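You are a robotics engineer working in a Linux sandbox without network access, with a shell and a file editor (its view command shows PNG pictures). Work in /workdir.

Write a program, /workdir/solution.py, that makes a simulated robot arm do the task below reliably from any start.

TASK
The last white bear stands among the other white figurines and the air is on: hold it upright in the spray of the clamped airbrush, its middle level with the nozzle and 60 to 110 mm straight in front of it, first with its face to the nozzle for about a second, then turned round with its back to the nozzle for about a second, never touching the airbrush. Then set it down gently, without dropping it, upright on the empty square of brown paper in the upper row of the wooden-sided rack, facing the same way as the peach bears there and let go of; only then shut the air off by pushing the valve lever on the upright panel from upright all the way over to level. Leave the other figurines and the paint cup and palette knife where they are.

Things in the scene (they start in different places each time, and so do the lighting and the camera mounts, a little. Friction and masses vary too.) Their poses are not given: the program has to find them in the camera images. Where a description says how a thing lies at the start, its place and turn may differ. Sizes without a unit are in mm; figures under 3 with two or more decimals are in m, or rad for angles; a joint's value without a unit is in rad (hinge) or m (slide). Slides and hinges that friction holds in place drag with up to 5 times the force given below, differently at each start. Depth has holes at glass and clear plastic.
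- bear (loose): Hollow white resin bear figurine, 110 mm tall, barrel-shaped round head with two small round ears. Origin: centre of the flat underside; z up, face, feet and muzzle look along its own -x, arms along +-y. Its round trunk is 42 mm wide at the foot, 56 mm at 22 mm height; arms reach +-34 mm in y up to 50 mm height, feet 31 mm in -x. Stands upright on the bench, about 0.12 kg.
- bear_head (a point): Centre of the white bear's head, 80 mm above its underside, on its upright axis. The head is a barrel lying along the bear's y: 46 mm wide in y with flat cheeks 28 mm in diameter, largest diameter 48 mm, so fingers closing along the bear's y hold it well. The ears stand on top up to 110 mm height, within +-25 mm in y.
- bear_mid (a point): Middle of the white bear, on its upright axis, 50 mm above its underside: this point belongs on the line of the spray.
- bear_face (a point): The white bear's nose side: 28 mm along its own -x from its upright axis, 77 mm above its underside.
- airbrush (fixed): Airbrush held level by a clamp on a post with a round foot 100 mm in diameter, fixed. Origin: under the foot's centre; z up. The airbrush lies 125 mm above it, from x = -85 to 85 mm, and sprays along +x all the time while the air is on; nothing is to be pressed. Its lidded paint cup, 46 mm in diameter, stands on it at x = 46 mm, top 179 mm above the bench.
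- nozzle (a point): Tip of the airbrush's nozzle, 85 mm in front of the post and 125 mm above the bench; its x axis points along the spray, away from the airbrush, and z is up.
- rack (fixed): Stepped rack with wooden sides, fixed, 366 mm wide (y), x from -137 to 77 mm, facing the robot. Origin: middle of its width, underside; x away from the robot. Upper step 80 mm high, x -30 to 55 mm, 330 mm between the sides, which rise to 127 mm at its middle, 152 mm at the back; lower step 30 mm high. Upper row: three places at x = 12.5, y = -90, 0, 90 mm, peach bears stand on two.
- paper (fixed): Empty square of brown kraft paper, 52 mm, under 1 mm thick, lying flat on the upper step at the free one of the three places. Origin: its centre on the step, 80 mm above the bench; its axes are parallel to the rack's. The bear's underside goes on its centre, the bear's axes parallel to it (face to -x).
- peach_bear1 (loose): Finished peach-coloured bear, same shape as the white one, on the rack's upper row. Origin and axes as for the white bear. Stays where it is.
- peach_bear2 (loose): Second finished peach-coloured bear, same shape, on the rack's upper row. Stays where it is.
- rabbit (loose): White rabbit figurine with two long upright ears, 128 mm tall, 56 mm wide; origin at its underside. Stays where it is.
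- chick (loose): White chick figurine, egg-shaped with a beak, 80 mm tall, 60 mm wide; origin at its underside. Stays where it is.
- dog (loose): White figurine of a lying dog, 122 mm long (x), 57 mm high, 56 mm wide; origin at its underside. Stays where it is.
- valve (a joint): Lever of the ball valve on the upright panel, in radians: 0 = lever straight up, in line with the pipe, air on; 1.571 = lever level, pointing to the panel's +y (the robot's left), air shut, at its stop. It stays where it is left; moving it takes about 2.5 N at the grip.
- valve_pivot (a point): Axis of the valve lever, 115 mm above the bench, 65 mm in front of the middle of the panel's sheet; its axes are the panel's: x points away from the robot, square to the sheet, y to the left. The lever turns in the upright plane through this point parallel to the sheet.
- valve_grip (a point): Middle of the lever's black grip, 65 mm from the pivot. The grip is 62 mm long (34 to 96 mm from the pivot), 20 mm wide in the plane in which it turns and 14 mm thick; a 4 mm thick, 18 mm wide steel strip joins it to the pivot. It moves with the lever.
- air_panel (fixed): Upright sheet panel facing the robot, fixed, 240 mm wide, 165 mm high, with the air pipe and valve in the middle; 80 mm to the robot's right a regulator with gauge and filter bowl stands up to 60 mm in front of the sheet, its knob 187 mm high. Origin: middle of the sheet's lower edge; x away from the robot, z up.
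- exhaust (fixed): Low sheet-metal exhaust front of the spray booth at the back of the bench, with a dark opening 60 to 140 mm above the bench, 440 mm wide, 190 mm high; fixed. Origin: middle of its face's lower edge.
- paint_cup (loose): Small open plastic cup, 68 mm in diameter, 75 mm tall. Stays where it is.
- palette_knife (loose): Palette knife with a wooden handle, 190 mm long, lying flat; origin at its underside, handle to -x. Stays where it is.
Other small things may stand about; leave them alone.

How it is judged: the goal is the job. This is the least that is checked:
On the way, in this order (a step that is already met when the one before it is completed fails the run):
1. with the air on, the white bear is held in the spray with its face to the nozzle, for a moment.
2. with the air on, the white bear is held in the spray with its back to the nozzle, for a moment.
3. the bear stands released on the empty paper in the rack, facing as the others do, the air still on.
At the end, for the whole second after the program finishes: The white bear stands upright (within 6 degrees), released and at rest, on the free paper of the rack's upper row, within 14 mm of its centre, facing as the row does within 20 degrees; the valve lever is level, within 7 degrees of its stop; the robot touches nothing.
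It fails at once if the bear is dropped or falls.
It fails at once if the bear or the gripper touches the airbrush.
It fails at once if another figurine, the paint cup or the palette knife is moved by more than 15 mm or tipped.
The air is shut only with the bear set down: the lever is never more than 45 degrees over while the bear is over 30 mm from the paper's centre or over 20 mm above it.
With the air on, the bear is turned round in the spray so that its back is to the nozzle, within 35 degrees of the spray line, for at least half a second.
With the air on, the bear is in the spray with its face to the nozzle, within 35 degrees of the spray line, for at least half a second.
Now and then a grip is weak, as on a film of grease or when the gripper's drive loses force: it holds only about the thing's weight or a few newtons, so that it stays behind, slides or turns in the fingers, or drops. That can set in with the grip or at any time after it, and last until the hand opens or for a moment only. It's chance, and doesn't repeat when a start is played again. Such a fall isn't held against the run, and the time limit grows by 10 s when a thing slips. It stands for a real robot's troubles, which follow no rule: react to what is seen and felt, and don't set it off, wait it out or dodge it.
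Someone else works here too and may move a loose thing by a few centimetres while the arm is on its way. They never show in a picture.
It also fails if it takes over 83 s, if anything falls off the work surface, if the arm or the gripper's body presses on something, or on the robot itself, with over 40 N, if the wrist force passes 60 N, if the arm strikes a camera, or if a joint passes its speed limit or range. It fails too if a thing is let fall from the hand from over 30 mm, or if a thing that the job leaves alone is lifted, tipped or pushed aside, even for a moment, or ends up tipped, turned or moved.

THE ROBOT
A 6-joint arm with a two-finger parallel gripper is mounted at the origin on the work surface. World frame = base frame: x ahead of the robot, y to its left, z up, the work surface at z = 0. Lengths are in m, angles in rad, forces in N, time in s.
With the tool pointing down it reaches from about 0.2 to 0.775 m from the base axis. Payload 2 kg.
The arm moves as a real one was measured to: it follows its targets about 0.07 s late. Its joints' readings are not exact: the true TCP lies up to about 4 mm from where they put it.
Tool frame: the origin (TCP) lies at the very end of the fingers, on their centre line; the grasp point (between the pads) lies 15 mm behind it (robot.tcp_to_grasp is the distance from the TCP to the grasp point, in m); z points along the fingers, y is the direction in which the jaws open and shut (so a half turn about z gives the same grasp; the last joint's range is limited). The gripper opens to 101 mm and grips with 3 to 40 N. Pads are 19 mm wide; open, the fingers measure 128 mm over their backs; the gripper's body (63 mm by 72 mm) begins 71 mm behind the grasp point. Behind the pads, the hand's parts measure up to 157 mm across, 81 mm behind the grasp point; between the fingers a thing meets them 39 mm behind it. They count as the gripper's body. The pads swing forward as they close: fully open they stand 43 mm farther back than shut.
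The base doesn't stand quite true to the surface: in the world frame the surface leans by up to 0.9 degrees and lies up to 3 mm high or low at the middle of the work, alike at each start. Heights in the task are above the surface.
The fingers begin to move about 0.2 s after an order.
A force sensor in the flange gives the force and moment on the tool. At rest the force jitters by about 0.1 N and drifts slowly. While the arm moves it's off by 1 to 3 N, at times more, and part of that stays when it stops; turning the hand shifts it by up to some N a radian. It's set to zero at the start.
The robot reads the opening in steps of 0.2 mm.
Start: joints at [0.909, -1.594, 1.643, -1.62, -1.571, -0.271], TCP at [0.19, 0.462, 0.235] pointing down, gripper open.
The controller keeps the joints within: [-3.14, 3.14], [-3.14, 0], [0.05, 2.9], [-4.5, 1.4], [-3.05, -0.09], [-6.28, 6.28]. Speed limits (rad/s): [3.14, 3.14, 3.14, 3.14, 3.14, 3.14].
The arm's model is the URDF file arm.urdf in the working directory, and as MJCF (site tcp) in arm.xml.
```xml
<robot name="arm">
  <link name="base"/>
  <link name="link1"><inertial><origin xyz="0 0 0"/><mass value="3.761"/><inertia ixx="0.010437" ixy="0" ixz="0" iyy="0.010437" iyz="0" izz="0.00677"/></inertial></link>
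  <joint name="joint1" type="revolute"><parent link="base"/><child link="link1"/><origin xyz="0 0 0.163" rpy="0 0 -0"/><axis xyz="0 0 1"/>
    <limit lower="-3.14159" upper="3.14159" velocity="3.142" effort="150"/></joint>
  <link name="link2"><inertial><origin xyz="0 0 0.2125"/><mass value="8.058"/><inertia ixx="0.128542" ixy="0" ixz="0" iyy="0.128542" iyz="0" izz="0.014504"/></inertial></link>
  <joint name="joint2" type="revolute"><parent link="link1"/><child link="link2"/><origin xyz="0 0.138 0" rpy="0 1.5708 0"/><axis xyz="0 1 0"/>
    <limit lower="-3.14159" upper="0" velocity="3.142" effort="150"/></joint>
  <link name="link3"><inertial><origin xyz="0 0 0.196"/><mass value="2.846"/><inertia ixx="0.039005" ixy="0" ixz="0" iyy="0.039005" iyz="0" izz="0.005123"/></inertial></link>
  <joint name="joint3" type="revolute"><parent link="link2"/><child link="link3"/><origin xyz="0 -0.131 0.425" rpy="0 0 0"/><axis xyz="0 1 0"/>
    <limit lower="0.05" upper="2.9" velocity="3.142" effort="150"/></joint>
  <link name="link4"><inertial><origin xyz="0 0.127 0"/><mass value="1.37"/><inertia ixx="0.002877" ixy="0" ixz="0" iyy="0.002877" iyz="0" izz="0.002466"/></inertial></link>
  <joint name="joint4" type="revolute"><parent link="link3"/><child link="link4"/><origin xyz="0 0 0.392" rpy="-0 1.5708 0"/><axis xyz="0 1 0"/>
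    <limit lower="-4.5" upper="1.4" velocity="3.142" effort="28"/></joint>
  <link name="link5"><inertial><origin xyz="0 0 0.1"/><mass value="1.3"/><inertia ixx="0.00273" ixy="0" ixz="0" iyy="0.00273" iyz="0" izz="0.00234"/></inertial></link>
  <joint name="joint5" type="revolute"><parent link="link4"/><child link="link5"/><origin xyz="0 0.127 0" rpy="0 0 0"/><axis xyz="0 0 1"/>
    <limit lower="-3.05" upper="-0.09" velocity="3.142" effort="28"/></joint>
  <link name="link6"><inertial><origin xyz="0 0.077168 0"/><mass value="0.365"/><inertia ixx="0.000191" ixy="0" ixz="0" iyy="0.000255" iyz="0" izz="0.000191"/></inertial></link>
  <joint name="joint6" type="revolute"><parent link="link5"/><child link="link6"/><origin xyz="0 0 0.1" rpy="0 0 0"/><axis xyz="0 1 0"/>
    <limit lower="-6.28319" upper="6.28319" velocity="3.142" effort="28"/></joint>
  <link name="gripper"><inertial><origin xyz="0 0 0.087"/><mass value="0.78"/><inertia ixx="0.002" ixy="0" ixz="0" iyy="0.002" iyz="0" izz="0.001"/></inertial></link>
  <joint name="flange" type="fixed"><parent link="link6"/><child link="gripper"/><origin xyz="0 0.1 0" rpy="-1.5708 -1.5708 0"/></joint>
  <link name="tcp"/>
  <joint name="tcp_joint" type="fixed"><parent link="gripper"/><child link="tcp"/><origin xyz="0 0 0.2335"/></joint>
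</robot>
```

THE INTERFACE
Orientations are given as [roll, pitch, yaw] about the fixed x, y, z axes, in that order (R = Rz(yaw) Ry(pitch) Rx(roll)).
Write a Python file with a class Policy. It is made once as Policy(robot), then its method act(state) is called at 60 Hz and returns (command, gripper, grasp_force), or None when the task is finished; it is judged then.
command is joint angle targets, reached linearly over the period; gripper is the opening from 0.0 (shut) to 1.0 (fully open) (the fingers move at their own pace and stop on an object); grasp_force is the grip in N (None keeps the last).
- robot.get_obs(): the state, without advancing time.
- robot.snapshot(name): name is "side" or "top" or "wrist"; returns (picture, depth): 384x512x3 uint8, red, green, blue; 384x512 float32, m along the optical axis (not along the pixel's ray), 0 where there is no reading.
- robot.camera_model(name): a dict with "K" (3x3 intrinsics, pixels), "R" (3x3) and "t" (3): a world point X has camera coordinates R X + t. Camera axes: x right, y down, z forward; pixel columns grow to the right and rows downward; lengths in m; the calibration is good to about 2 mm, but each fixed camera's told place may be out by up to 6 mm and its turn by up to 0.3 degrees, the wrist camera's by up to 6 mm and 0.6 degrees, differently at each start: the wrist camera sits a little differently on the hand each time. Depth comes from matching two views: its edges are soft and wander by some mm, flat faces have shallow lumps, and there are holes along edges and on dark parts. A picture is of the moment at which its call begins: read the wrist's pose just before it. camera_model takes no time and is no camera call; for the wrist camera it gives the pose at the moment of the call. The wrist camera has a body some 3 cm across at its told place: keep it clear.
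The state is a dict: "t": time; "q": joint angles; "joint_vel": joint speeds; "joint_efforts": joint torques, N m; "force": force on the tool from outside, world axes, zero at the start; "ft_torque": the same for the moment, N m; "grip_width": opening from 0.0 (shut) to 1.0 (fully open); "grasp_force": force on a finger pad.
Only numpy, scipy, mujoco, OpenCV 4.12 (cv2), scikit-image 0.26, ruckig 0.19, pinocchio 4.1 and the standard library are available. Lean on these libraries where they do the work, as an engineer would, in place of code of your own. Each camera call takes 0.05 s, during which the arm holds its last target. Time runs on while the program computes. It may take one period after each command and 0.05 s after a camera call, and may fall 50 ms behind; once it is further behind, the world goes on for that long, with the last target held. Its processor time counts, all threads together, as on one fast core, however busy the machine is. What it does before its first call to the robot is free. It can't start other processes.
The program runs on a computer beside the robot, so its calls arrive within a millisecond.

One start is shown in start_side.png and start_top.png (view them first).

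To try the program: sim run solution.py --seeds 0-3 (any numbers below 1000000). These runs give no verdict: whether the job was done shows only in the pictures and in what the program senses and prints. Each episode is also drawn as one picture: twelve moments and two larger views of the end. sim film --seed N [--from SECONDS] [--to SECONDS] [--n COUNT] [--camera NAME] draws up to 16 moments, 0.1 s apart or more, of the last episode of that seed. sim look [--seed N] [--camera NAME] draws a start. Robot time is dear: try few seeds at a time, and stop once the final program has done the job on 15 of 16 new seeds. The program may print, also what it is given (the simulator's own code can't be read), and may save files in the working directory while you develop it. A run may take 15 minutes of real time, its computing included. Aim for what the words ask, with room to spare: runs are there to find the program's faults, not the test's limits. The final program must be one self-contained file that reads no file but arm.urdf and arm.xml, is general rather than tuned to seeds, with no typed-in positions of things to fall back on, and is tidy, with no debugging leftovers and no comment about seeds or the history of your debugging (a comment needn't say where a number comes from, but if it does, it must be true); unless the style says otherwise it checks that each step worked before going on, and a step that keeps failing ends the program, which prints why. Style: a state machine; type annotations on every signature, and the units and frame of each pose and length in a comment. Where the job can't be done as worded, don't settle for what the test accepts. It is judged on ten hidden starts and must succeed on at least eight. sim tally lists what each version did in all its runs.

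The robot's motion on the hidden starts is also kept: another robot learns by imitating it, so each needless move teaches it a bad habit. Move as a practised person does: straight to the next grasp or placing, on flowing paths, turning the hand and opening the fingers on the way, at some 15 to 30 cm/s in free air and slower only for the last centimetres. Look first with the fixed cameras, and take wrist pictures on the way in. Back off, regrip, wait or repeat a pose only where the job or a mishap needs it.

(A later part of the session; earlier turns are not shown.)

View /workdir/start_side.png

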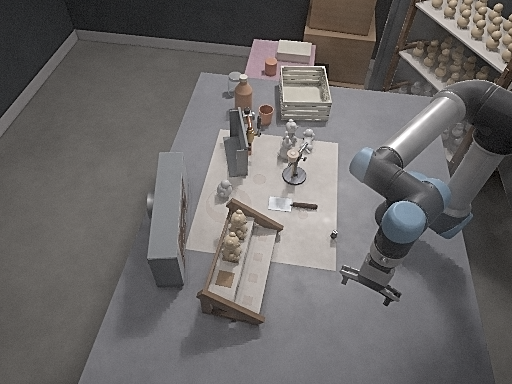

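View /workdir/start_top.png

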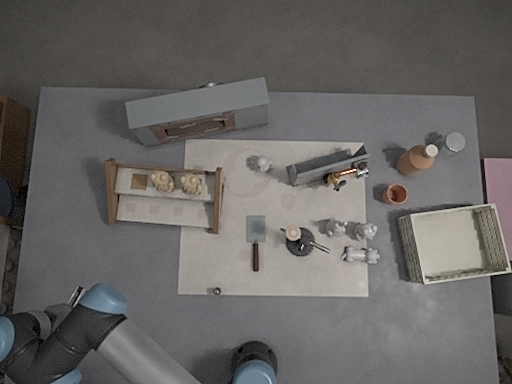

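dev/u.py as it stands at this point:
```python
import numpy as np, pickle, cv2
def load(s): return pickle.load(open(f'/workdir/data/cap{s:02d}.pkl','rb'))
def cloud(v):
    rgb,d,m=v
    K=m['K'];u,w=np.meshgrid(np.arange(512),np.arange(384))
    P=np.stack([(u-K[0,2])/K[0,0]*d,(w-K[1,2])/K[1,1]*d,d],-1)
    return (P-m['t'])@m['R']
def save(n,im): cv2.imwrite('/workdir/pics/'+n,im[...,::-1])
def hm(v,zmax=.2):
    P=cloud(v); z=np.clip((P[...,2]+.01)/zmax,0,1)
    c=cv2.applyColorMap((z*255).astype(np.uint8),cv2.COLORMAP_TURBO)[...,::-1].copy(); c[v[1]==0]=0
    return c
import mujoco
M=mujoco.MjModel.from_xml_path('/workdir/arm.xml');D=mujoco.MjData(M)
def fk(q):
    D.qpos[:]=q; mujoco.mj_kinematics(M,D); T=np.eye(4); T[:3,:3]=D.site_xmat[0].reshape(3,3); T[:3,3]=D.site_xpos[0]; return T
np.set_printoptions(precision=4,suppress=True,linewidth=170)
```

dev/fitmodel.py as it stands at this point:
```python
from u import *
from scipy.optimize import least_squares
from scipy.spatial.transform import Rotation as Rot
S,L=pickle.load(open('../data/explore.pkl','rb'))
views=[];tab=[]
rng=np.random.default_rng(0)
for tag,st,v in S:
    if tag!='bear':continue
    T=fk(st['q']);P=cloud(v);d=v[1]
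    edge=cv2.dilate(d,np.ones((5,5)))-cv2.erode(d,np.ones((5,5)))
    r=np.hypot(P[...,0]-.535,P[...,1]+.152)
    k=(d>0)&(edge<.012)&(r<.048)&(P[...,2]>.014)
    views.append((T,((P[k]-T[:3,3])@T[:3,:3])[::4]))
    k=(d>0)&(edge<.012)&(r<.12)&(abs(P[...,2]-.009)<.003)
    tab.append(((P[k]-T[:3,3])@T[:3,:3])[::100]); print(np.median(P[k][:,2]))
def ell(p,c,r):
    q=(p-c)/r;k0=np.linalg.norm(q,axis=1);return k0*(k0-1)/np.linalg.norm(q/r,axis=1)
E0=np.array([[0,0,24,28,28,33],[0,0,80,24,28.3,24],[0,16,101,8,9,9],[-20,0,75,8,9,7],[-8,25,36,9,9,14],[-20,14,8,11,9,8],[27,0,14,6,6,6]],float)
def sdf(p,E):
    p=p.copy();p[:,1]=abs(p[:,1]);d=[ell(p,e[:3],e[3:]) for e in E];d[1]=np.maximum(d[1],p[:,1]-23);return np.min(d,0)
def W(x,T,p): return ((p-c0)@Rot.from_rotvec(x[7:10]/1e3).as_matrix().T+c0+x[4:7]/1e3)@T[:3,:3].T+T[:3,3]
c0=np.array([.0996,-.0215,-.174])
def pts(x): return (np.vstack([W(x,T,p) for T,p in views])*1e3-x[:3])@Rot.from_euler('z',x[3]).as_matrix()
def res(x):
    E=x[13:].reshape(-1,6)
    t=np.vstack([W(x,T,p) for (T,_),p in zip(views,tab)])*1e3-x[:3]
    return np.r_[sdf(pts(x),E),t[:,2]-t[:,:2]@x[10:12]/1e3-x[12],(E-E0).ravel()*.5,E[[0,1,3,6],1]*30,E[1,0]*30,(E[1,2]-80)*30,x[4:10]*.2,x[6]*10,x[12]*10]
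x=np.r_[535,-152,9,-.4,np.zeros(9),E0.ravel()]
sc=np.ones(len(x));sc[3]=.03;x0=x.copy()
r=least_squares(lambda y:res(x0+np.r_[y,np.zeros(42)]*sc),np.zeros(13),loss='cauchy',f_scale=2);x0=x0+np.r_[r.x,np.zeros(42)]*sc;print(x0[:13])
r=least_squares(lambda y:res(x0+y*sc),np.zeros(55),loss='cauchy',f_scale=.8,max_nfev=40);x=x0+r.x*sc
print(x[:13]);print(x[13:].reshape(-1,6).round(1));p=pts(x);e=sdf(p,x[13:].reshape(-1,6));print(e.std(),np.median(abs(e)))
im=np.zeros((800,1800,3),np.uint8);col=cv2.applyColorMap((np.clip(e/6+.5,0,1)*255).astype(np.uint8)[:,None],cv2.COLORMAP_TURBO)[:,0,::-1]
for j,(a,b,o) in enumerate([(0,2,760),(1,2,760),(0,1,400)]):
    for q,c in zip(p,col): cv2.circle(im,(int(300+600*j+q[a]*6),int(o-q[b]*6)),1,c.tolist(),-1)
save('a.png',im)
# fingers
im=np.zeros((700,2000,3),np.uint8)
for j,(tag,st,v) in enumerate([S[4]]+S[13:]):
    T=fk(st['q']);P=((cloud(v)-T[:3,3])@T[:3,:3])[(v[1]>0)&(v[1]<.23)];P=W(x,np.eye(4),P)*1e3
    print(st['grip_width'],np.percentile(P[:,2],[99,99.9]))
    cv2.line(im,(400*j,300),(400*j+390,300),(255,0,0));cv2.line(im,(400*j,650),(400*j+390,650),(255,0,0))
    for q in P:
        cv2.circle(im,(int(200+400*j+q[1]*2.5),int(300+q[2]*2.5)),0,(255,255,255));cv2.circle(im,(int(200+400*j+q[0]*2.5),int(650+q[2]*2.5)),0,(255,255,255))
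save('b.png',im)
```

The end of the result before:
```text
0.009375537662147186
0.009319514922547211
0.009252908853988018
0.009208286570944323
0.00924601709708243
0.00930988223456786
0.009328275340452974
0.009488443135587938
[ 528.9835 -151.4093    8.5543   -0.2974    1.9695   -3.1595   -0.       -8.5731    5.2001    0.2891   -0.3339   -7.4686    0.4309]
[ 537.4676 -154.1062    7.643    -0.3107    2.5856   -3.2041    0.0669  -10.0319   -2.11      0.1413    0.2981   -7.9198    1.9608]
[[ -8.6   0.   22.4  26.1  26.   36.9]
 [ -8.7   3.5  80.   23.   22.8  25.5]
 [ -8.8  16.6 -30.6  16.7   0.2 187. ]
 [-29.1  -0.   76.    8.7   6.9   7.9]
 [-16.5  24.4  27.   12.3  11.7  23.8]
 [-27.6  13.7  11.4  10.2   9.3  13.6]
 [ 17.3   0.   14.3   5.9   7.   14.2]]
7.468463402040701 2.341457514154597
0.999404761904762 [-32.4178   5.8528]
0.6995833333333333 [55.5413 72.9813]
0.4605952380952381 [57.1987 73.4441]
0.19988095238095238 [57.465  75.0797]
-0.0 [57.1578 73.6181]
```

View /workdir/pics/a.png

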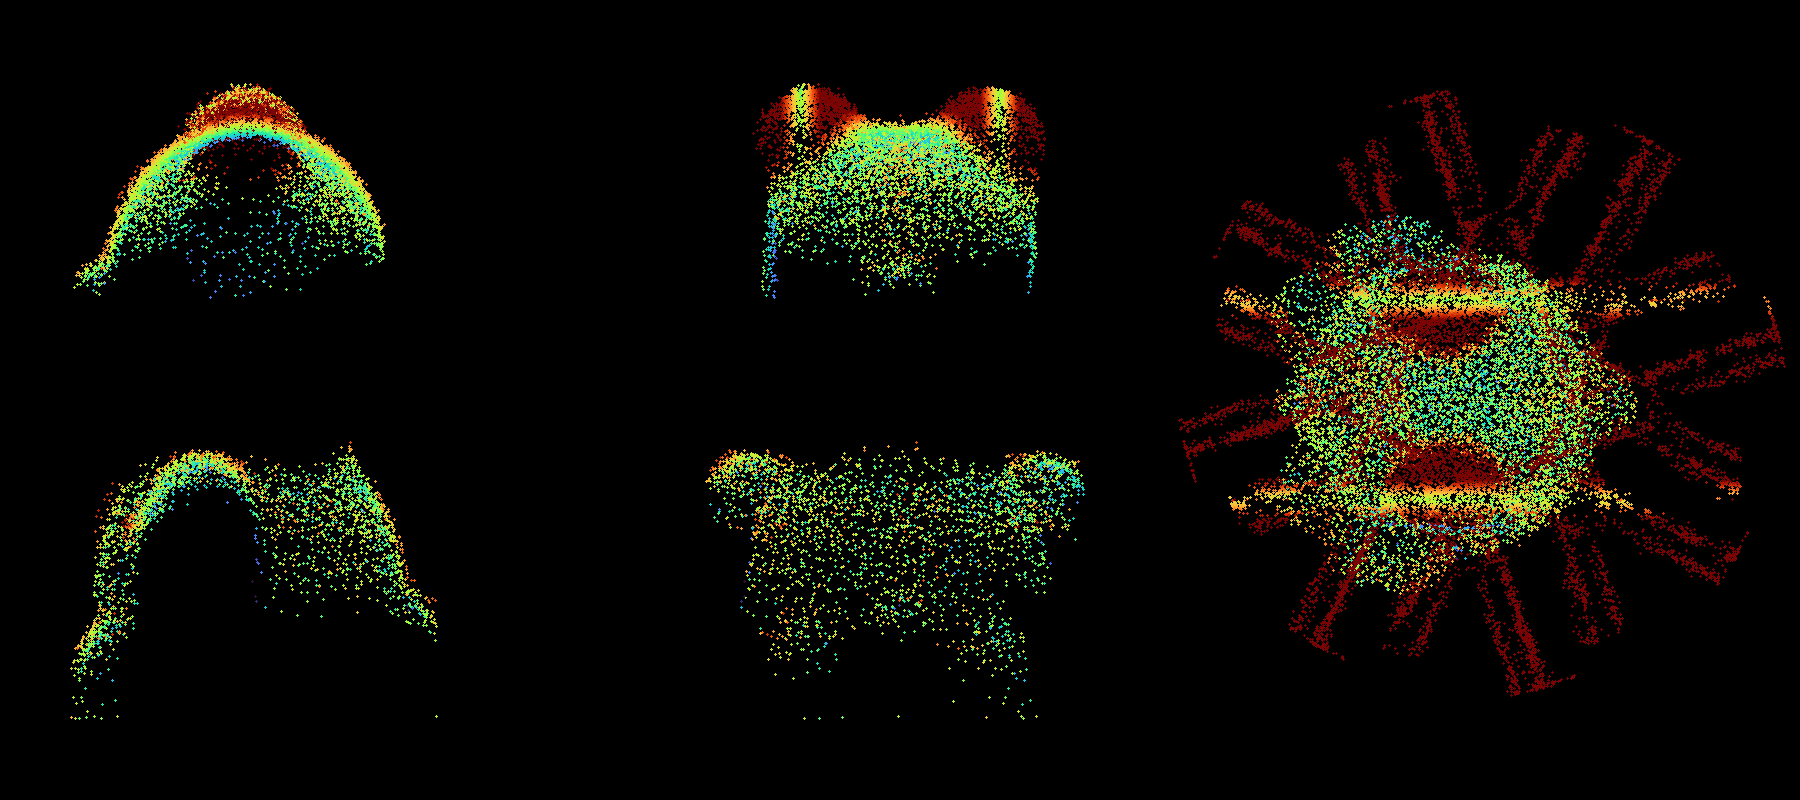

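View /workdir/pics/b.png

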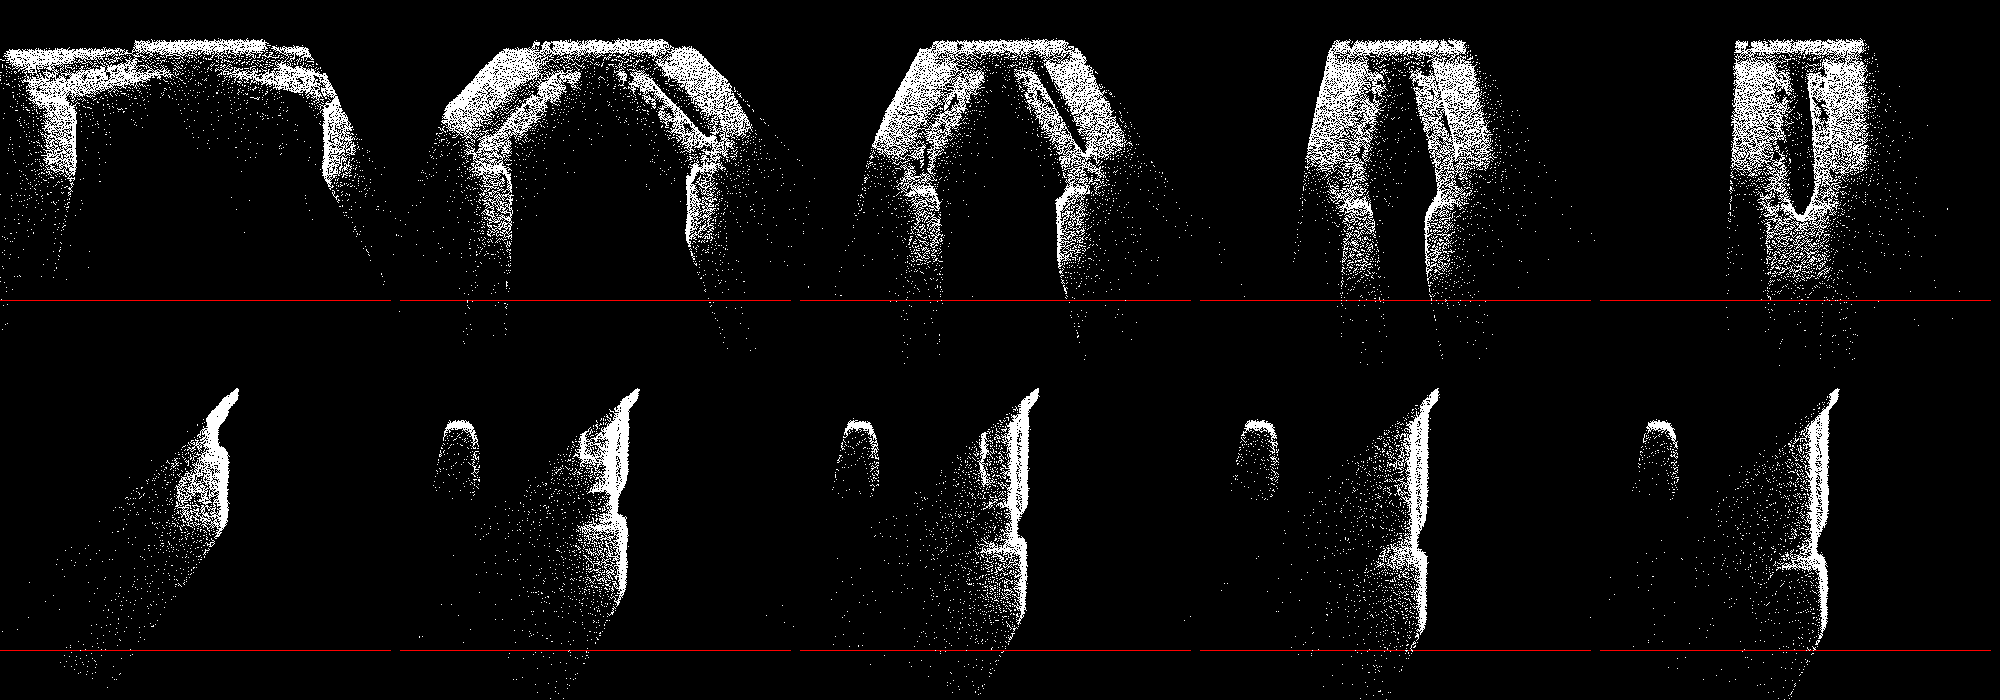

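```bash
cd /workdir/dev; sed -i 's/(P\[...,2\]>.014)/(P[...,2]>.014)\&(P[...,2]<.13)/; s/x=np.r_\[535,-152,9,/x=np.r_[529,-151.4,9,/; s/E\[1,0\]\*30/E[:2,0]*300/' fitmodel.py; python fitmodel.py; python - <<'E'
from u import *
O=[]
for s in range(16):
    d=load(s);T=fk(d['state']['q']);v=d['wrist'];dd=v[1];P=(cloud(v)-T[:3,3])@T[:3,:3]*1e3
    near=(dd>0)&(dd<.2)
    sm=cv2.dilate(dd,np.ones((3,3)))-cv2.erode(dd,np.ones((3,3)))<.004
    o=[]
    for sg in (1,-1):
        p=P[near&sm&(P[...,1]*sg>35)&(P[...,1]*sg<75)&(P[...,2]>-70)]
        x=np.percentile(p[:,0],75);f=p[abs(p[:,0]-x)<2]
        z=np.percentile(f[:,2],98)
        f=f[f[:,2]>z-15]
        o+=[np.median(f[:,0]),np.mean(np.percentile(f[:,1],[5,95])),z]
    o=np.array(o);O.append(np.r_[(o[:3]+o[3:])/2,o[:3]-o[3:]])
O=np.array(O);print(O.round(1),O.mean(0),O.std(0))
E
```

View /workdir/pics/a.png

```text
0.009375537662147186
0.009319514922547211
0.009252908853988018
0.009208286570944323
0.00924601709708243
0.00930988223456786
0.009328275340452974
0.009488443135587938
[ 528.982  -151.4047    8.4159   -0.2968    1.8979   -3.1441   -0.       -8.5413    5.215     0.2933   -0.3352   -7.4671    0.5678]
[ 529.1702 -151.4975    9.1767   -0.2988    2.5034   -3.2549    0.       -9.047     2.997     0.2177   -0.0598   -7.5202    0.0056]
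[[ -0.   -0.   20.   27.5  27.4  37.8]
 [  0.    2.8  80.   23.7  24.3  23. ]
 [ -0.2  14.9  98.4  10.7  10.1  10.6]
 [-20.2  -0.   75.1   9.2   8.1   7.2]
 [ -8.   24.7  22.3  14.1  13.7  26.5]
 [-20.3  14.    9.3  10.2   9.9  13.4]
 [ 27.    0.   13.4   6.3   7.8  12.9]]
0.666822097045236 0.43855648499472477
0.999404761904762 [-31.9209   6.4747]
0.6995833333333333 [55.4782 72.964 ]
0.4605952380952381 [57.1813 73.3845]
0.19988095238095238 [57.3961 74.9977]
-0.0 [57.1231 73.5362]
[[  7.2   1.5 -50.8  -0.2 110.8   2.6]
 [  7.4  -4.  -49.7   0.1 111.5   1.2]
 [  5.6   0.6 -48.7  -0.3 111.   -0.2]
 [ 10.9  -0.1 -51.1  -0.4 110.8   0.4]
 [ 11.   -0.3 -45.    0.2 110.1   1.1]
 [ 13.4   1.6 -45.4  -0.9 111.1   0.4]
 [ 10.8   1.5 -53.   -0.5 110.5   1.6]
 [ 11.   -2.1 -51.4   0.1 109.6   0.7]
 [  8.6  -2.4 -49.5  -1.3 111.7  -0.4]
 [ 10.9   1.9 -51.1  -0.3 110.    0.1]
 [  6.5  -4.  -47.   -0.2 110.3   1.7]
 [  4.9   1.5 -47.6  -0.4 111.1  -0.7]
 [ 12.6  -1.2 -52.2  -0.6 110.8   0.9]
 [ 10.8   2.6 -52.   -0.3 110.2   0.5]
 [  7.8   1.  -50.1  -0.6 110.4   0.2]
 [ 11.4  -5.6 -52.2  -0.7 110.5   1. ]] [  9.4351  -0.4728 -49.7972  -0.3997 110.6615   0.694 ] [2.5008 2.4175 2.3601 0.3682 0.5417 0.82  ]
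```

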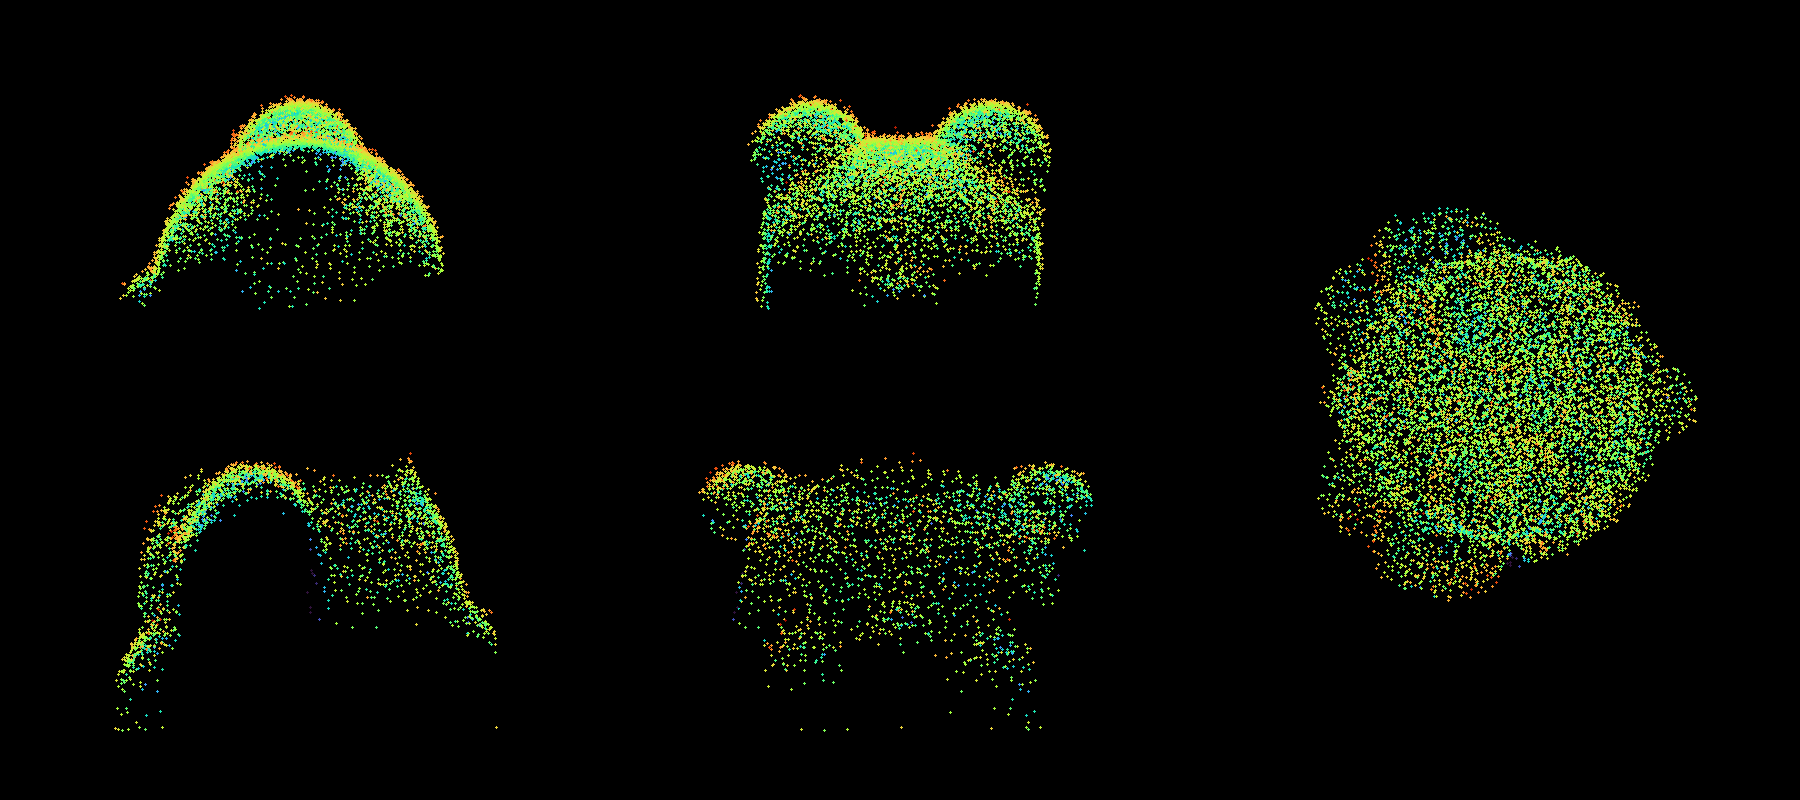

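```bash
cd /workdir/dev; python - <<'E'
from u import *
S,L=pickle.load(open('../data/explore.pkl','rb'))
def pts(i):
    v=S[i][2];d=v[1];k=(d>0)&(cv2.dilate(d,np.ones((3,3)))-cv2.erode(d,np.ones((3,3)))<.008);P=cloud(v)*1e3;P[...,2]-=8
    k&=P[...,2]<230
    return P[k],v[0][k]
def plot(p,c,sc=2.2):
    im=np.full((600,2100,3),(0,0,90),np.uint8)
    for j,(a,b,o) in enumerate([(0,2,560),(1,2,560),(1,0,300)]):
        for g in range(-140,260,20):
            cv2.line(im,(int(350+700*j+g*sc),0),(int(350+700*j+g*sc),599),(0,90,90) if g else (255,0,0)) if g<150 else 0;cv2.line(im,(700*j,int(o-g*sc)),(700*j+690,int(o-g*sc)),(0,90,90) if g else (255,0,0))
    for j,(a,b,o) in enumerate([(0,2,560),(1,2,560),(1,0,300)]):
        u=(350+700*j+p[:,a]*sc).astype(int);w=(o-p[:,b]*sc).astype(int);k=(w>=0)&(w<600)&(u>=0)&(u<2100);im[w[k],u[k]]=np.clip(c[k]*1.2+70,0,255)
    return im
def loc(p,o,a): 
    R=np.array([[np.cos(a),-np.sin(a),0],[np.sin(a),np.cos(a),0],[0,0,1]]);return (p-[*o,0])@R
p,c=pts(2);cup=p[(p[:,2]>165)&(np.hypot(p[:,0]-450,p[:,1]-70)<70)].mean(0);t=p[(abs(p[:,2]-128)<12)&(np.hypot(p[:,0]-cup[0],p[:,1]-cup[1])>90)&(np.hypot(p[:,0]-cup[0],p[:,1]-cup[1])<135)&(p[:,1]<cup[1])].mean(0)
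a=np.arctan2(*(cup-t)[1::-1]);o=cup[:2]-46*np.array([np.cos(a),np.sin(a)]);print(cup,t,a,o)
q=loc(p,o,a);k=(abs(q[:,0])<100)&(abs(q[:,1])<70);A=plot(q[k],c[k])
p,c=pts(3);lv=p[(p[:,2]>198)].mean(0);k=(p[:,1]>lv[1]+35)&(p[:,1]<lv[1]+110)&(p[:,2]>30)&(p[:,2]<150)&(abs(p[:,0]-lv[0]-65)<25);f=np.polyfit(p[k,1],p[k,0],1);a=-np.arctan(f[0]);print(lv,a)
q=loc(p,lv[:2],a)-[65,0,0];k=(abs(q[:,0]+10)<100)&(abs(q[:,1])<140)
save('a.png',np.vstack([A,plot(q[k],c[k])]))
v=S[0][2];h=cv2.cvtColor(v[0],cv2.COLOR_RGB2HSV);print(h[155,280],h[125,280],h[185,165],h[100,90])
E
```

View /workdir/pics/a.png

```text
[449.2777  65.923  174.7378] [396.9293 -28.4964 130.7757] 1.0645628125222228 [426.9729  25.6925]
[ 592.4479 -241.3058  209.4493] 0.09143139907116324
[ 12  95 143] [ 14  16 177] [ 16  71 169] [ 13  85 108]
```

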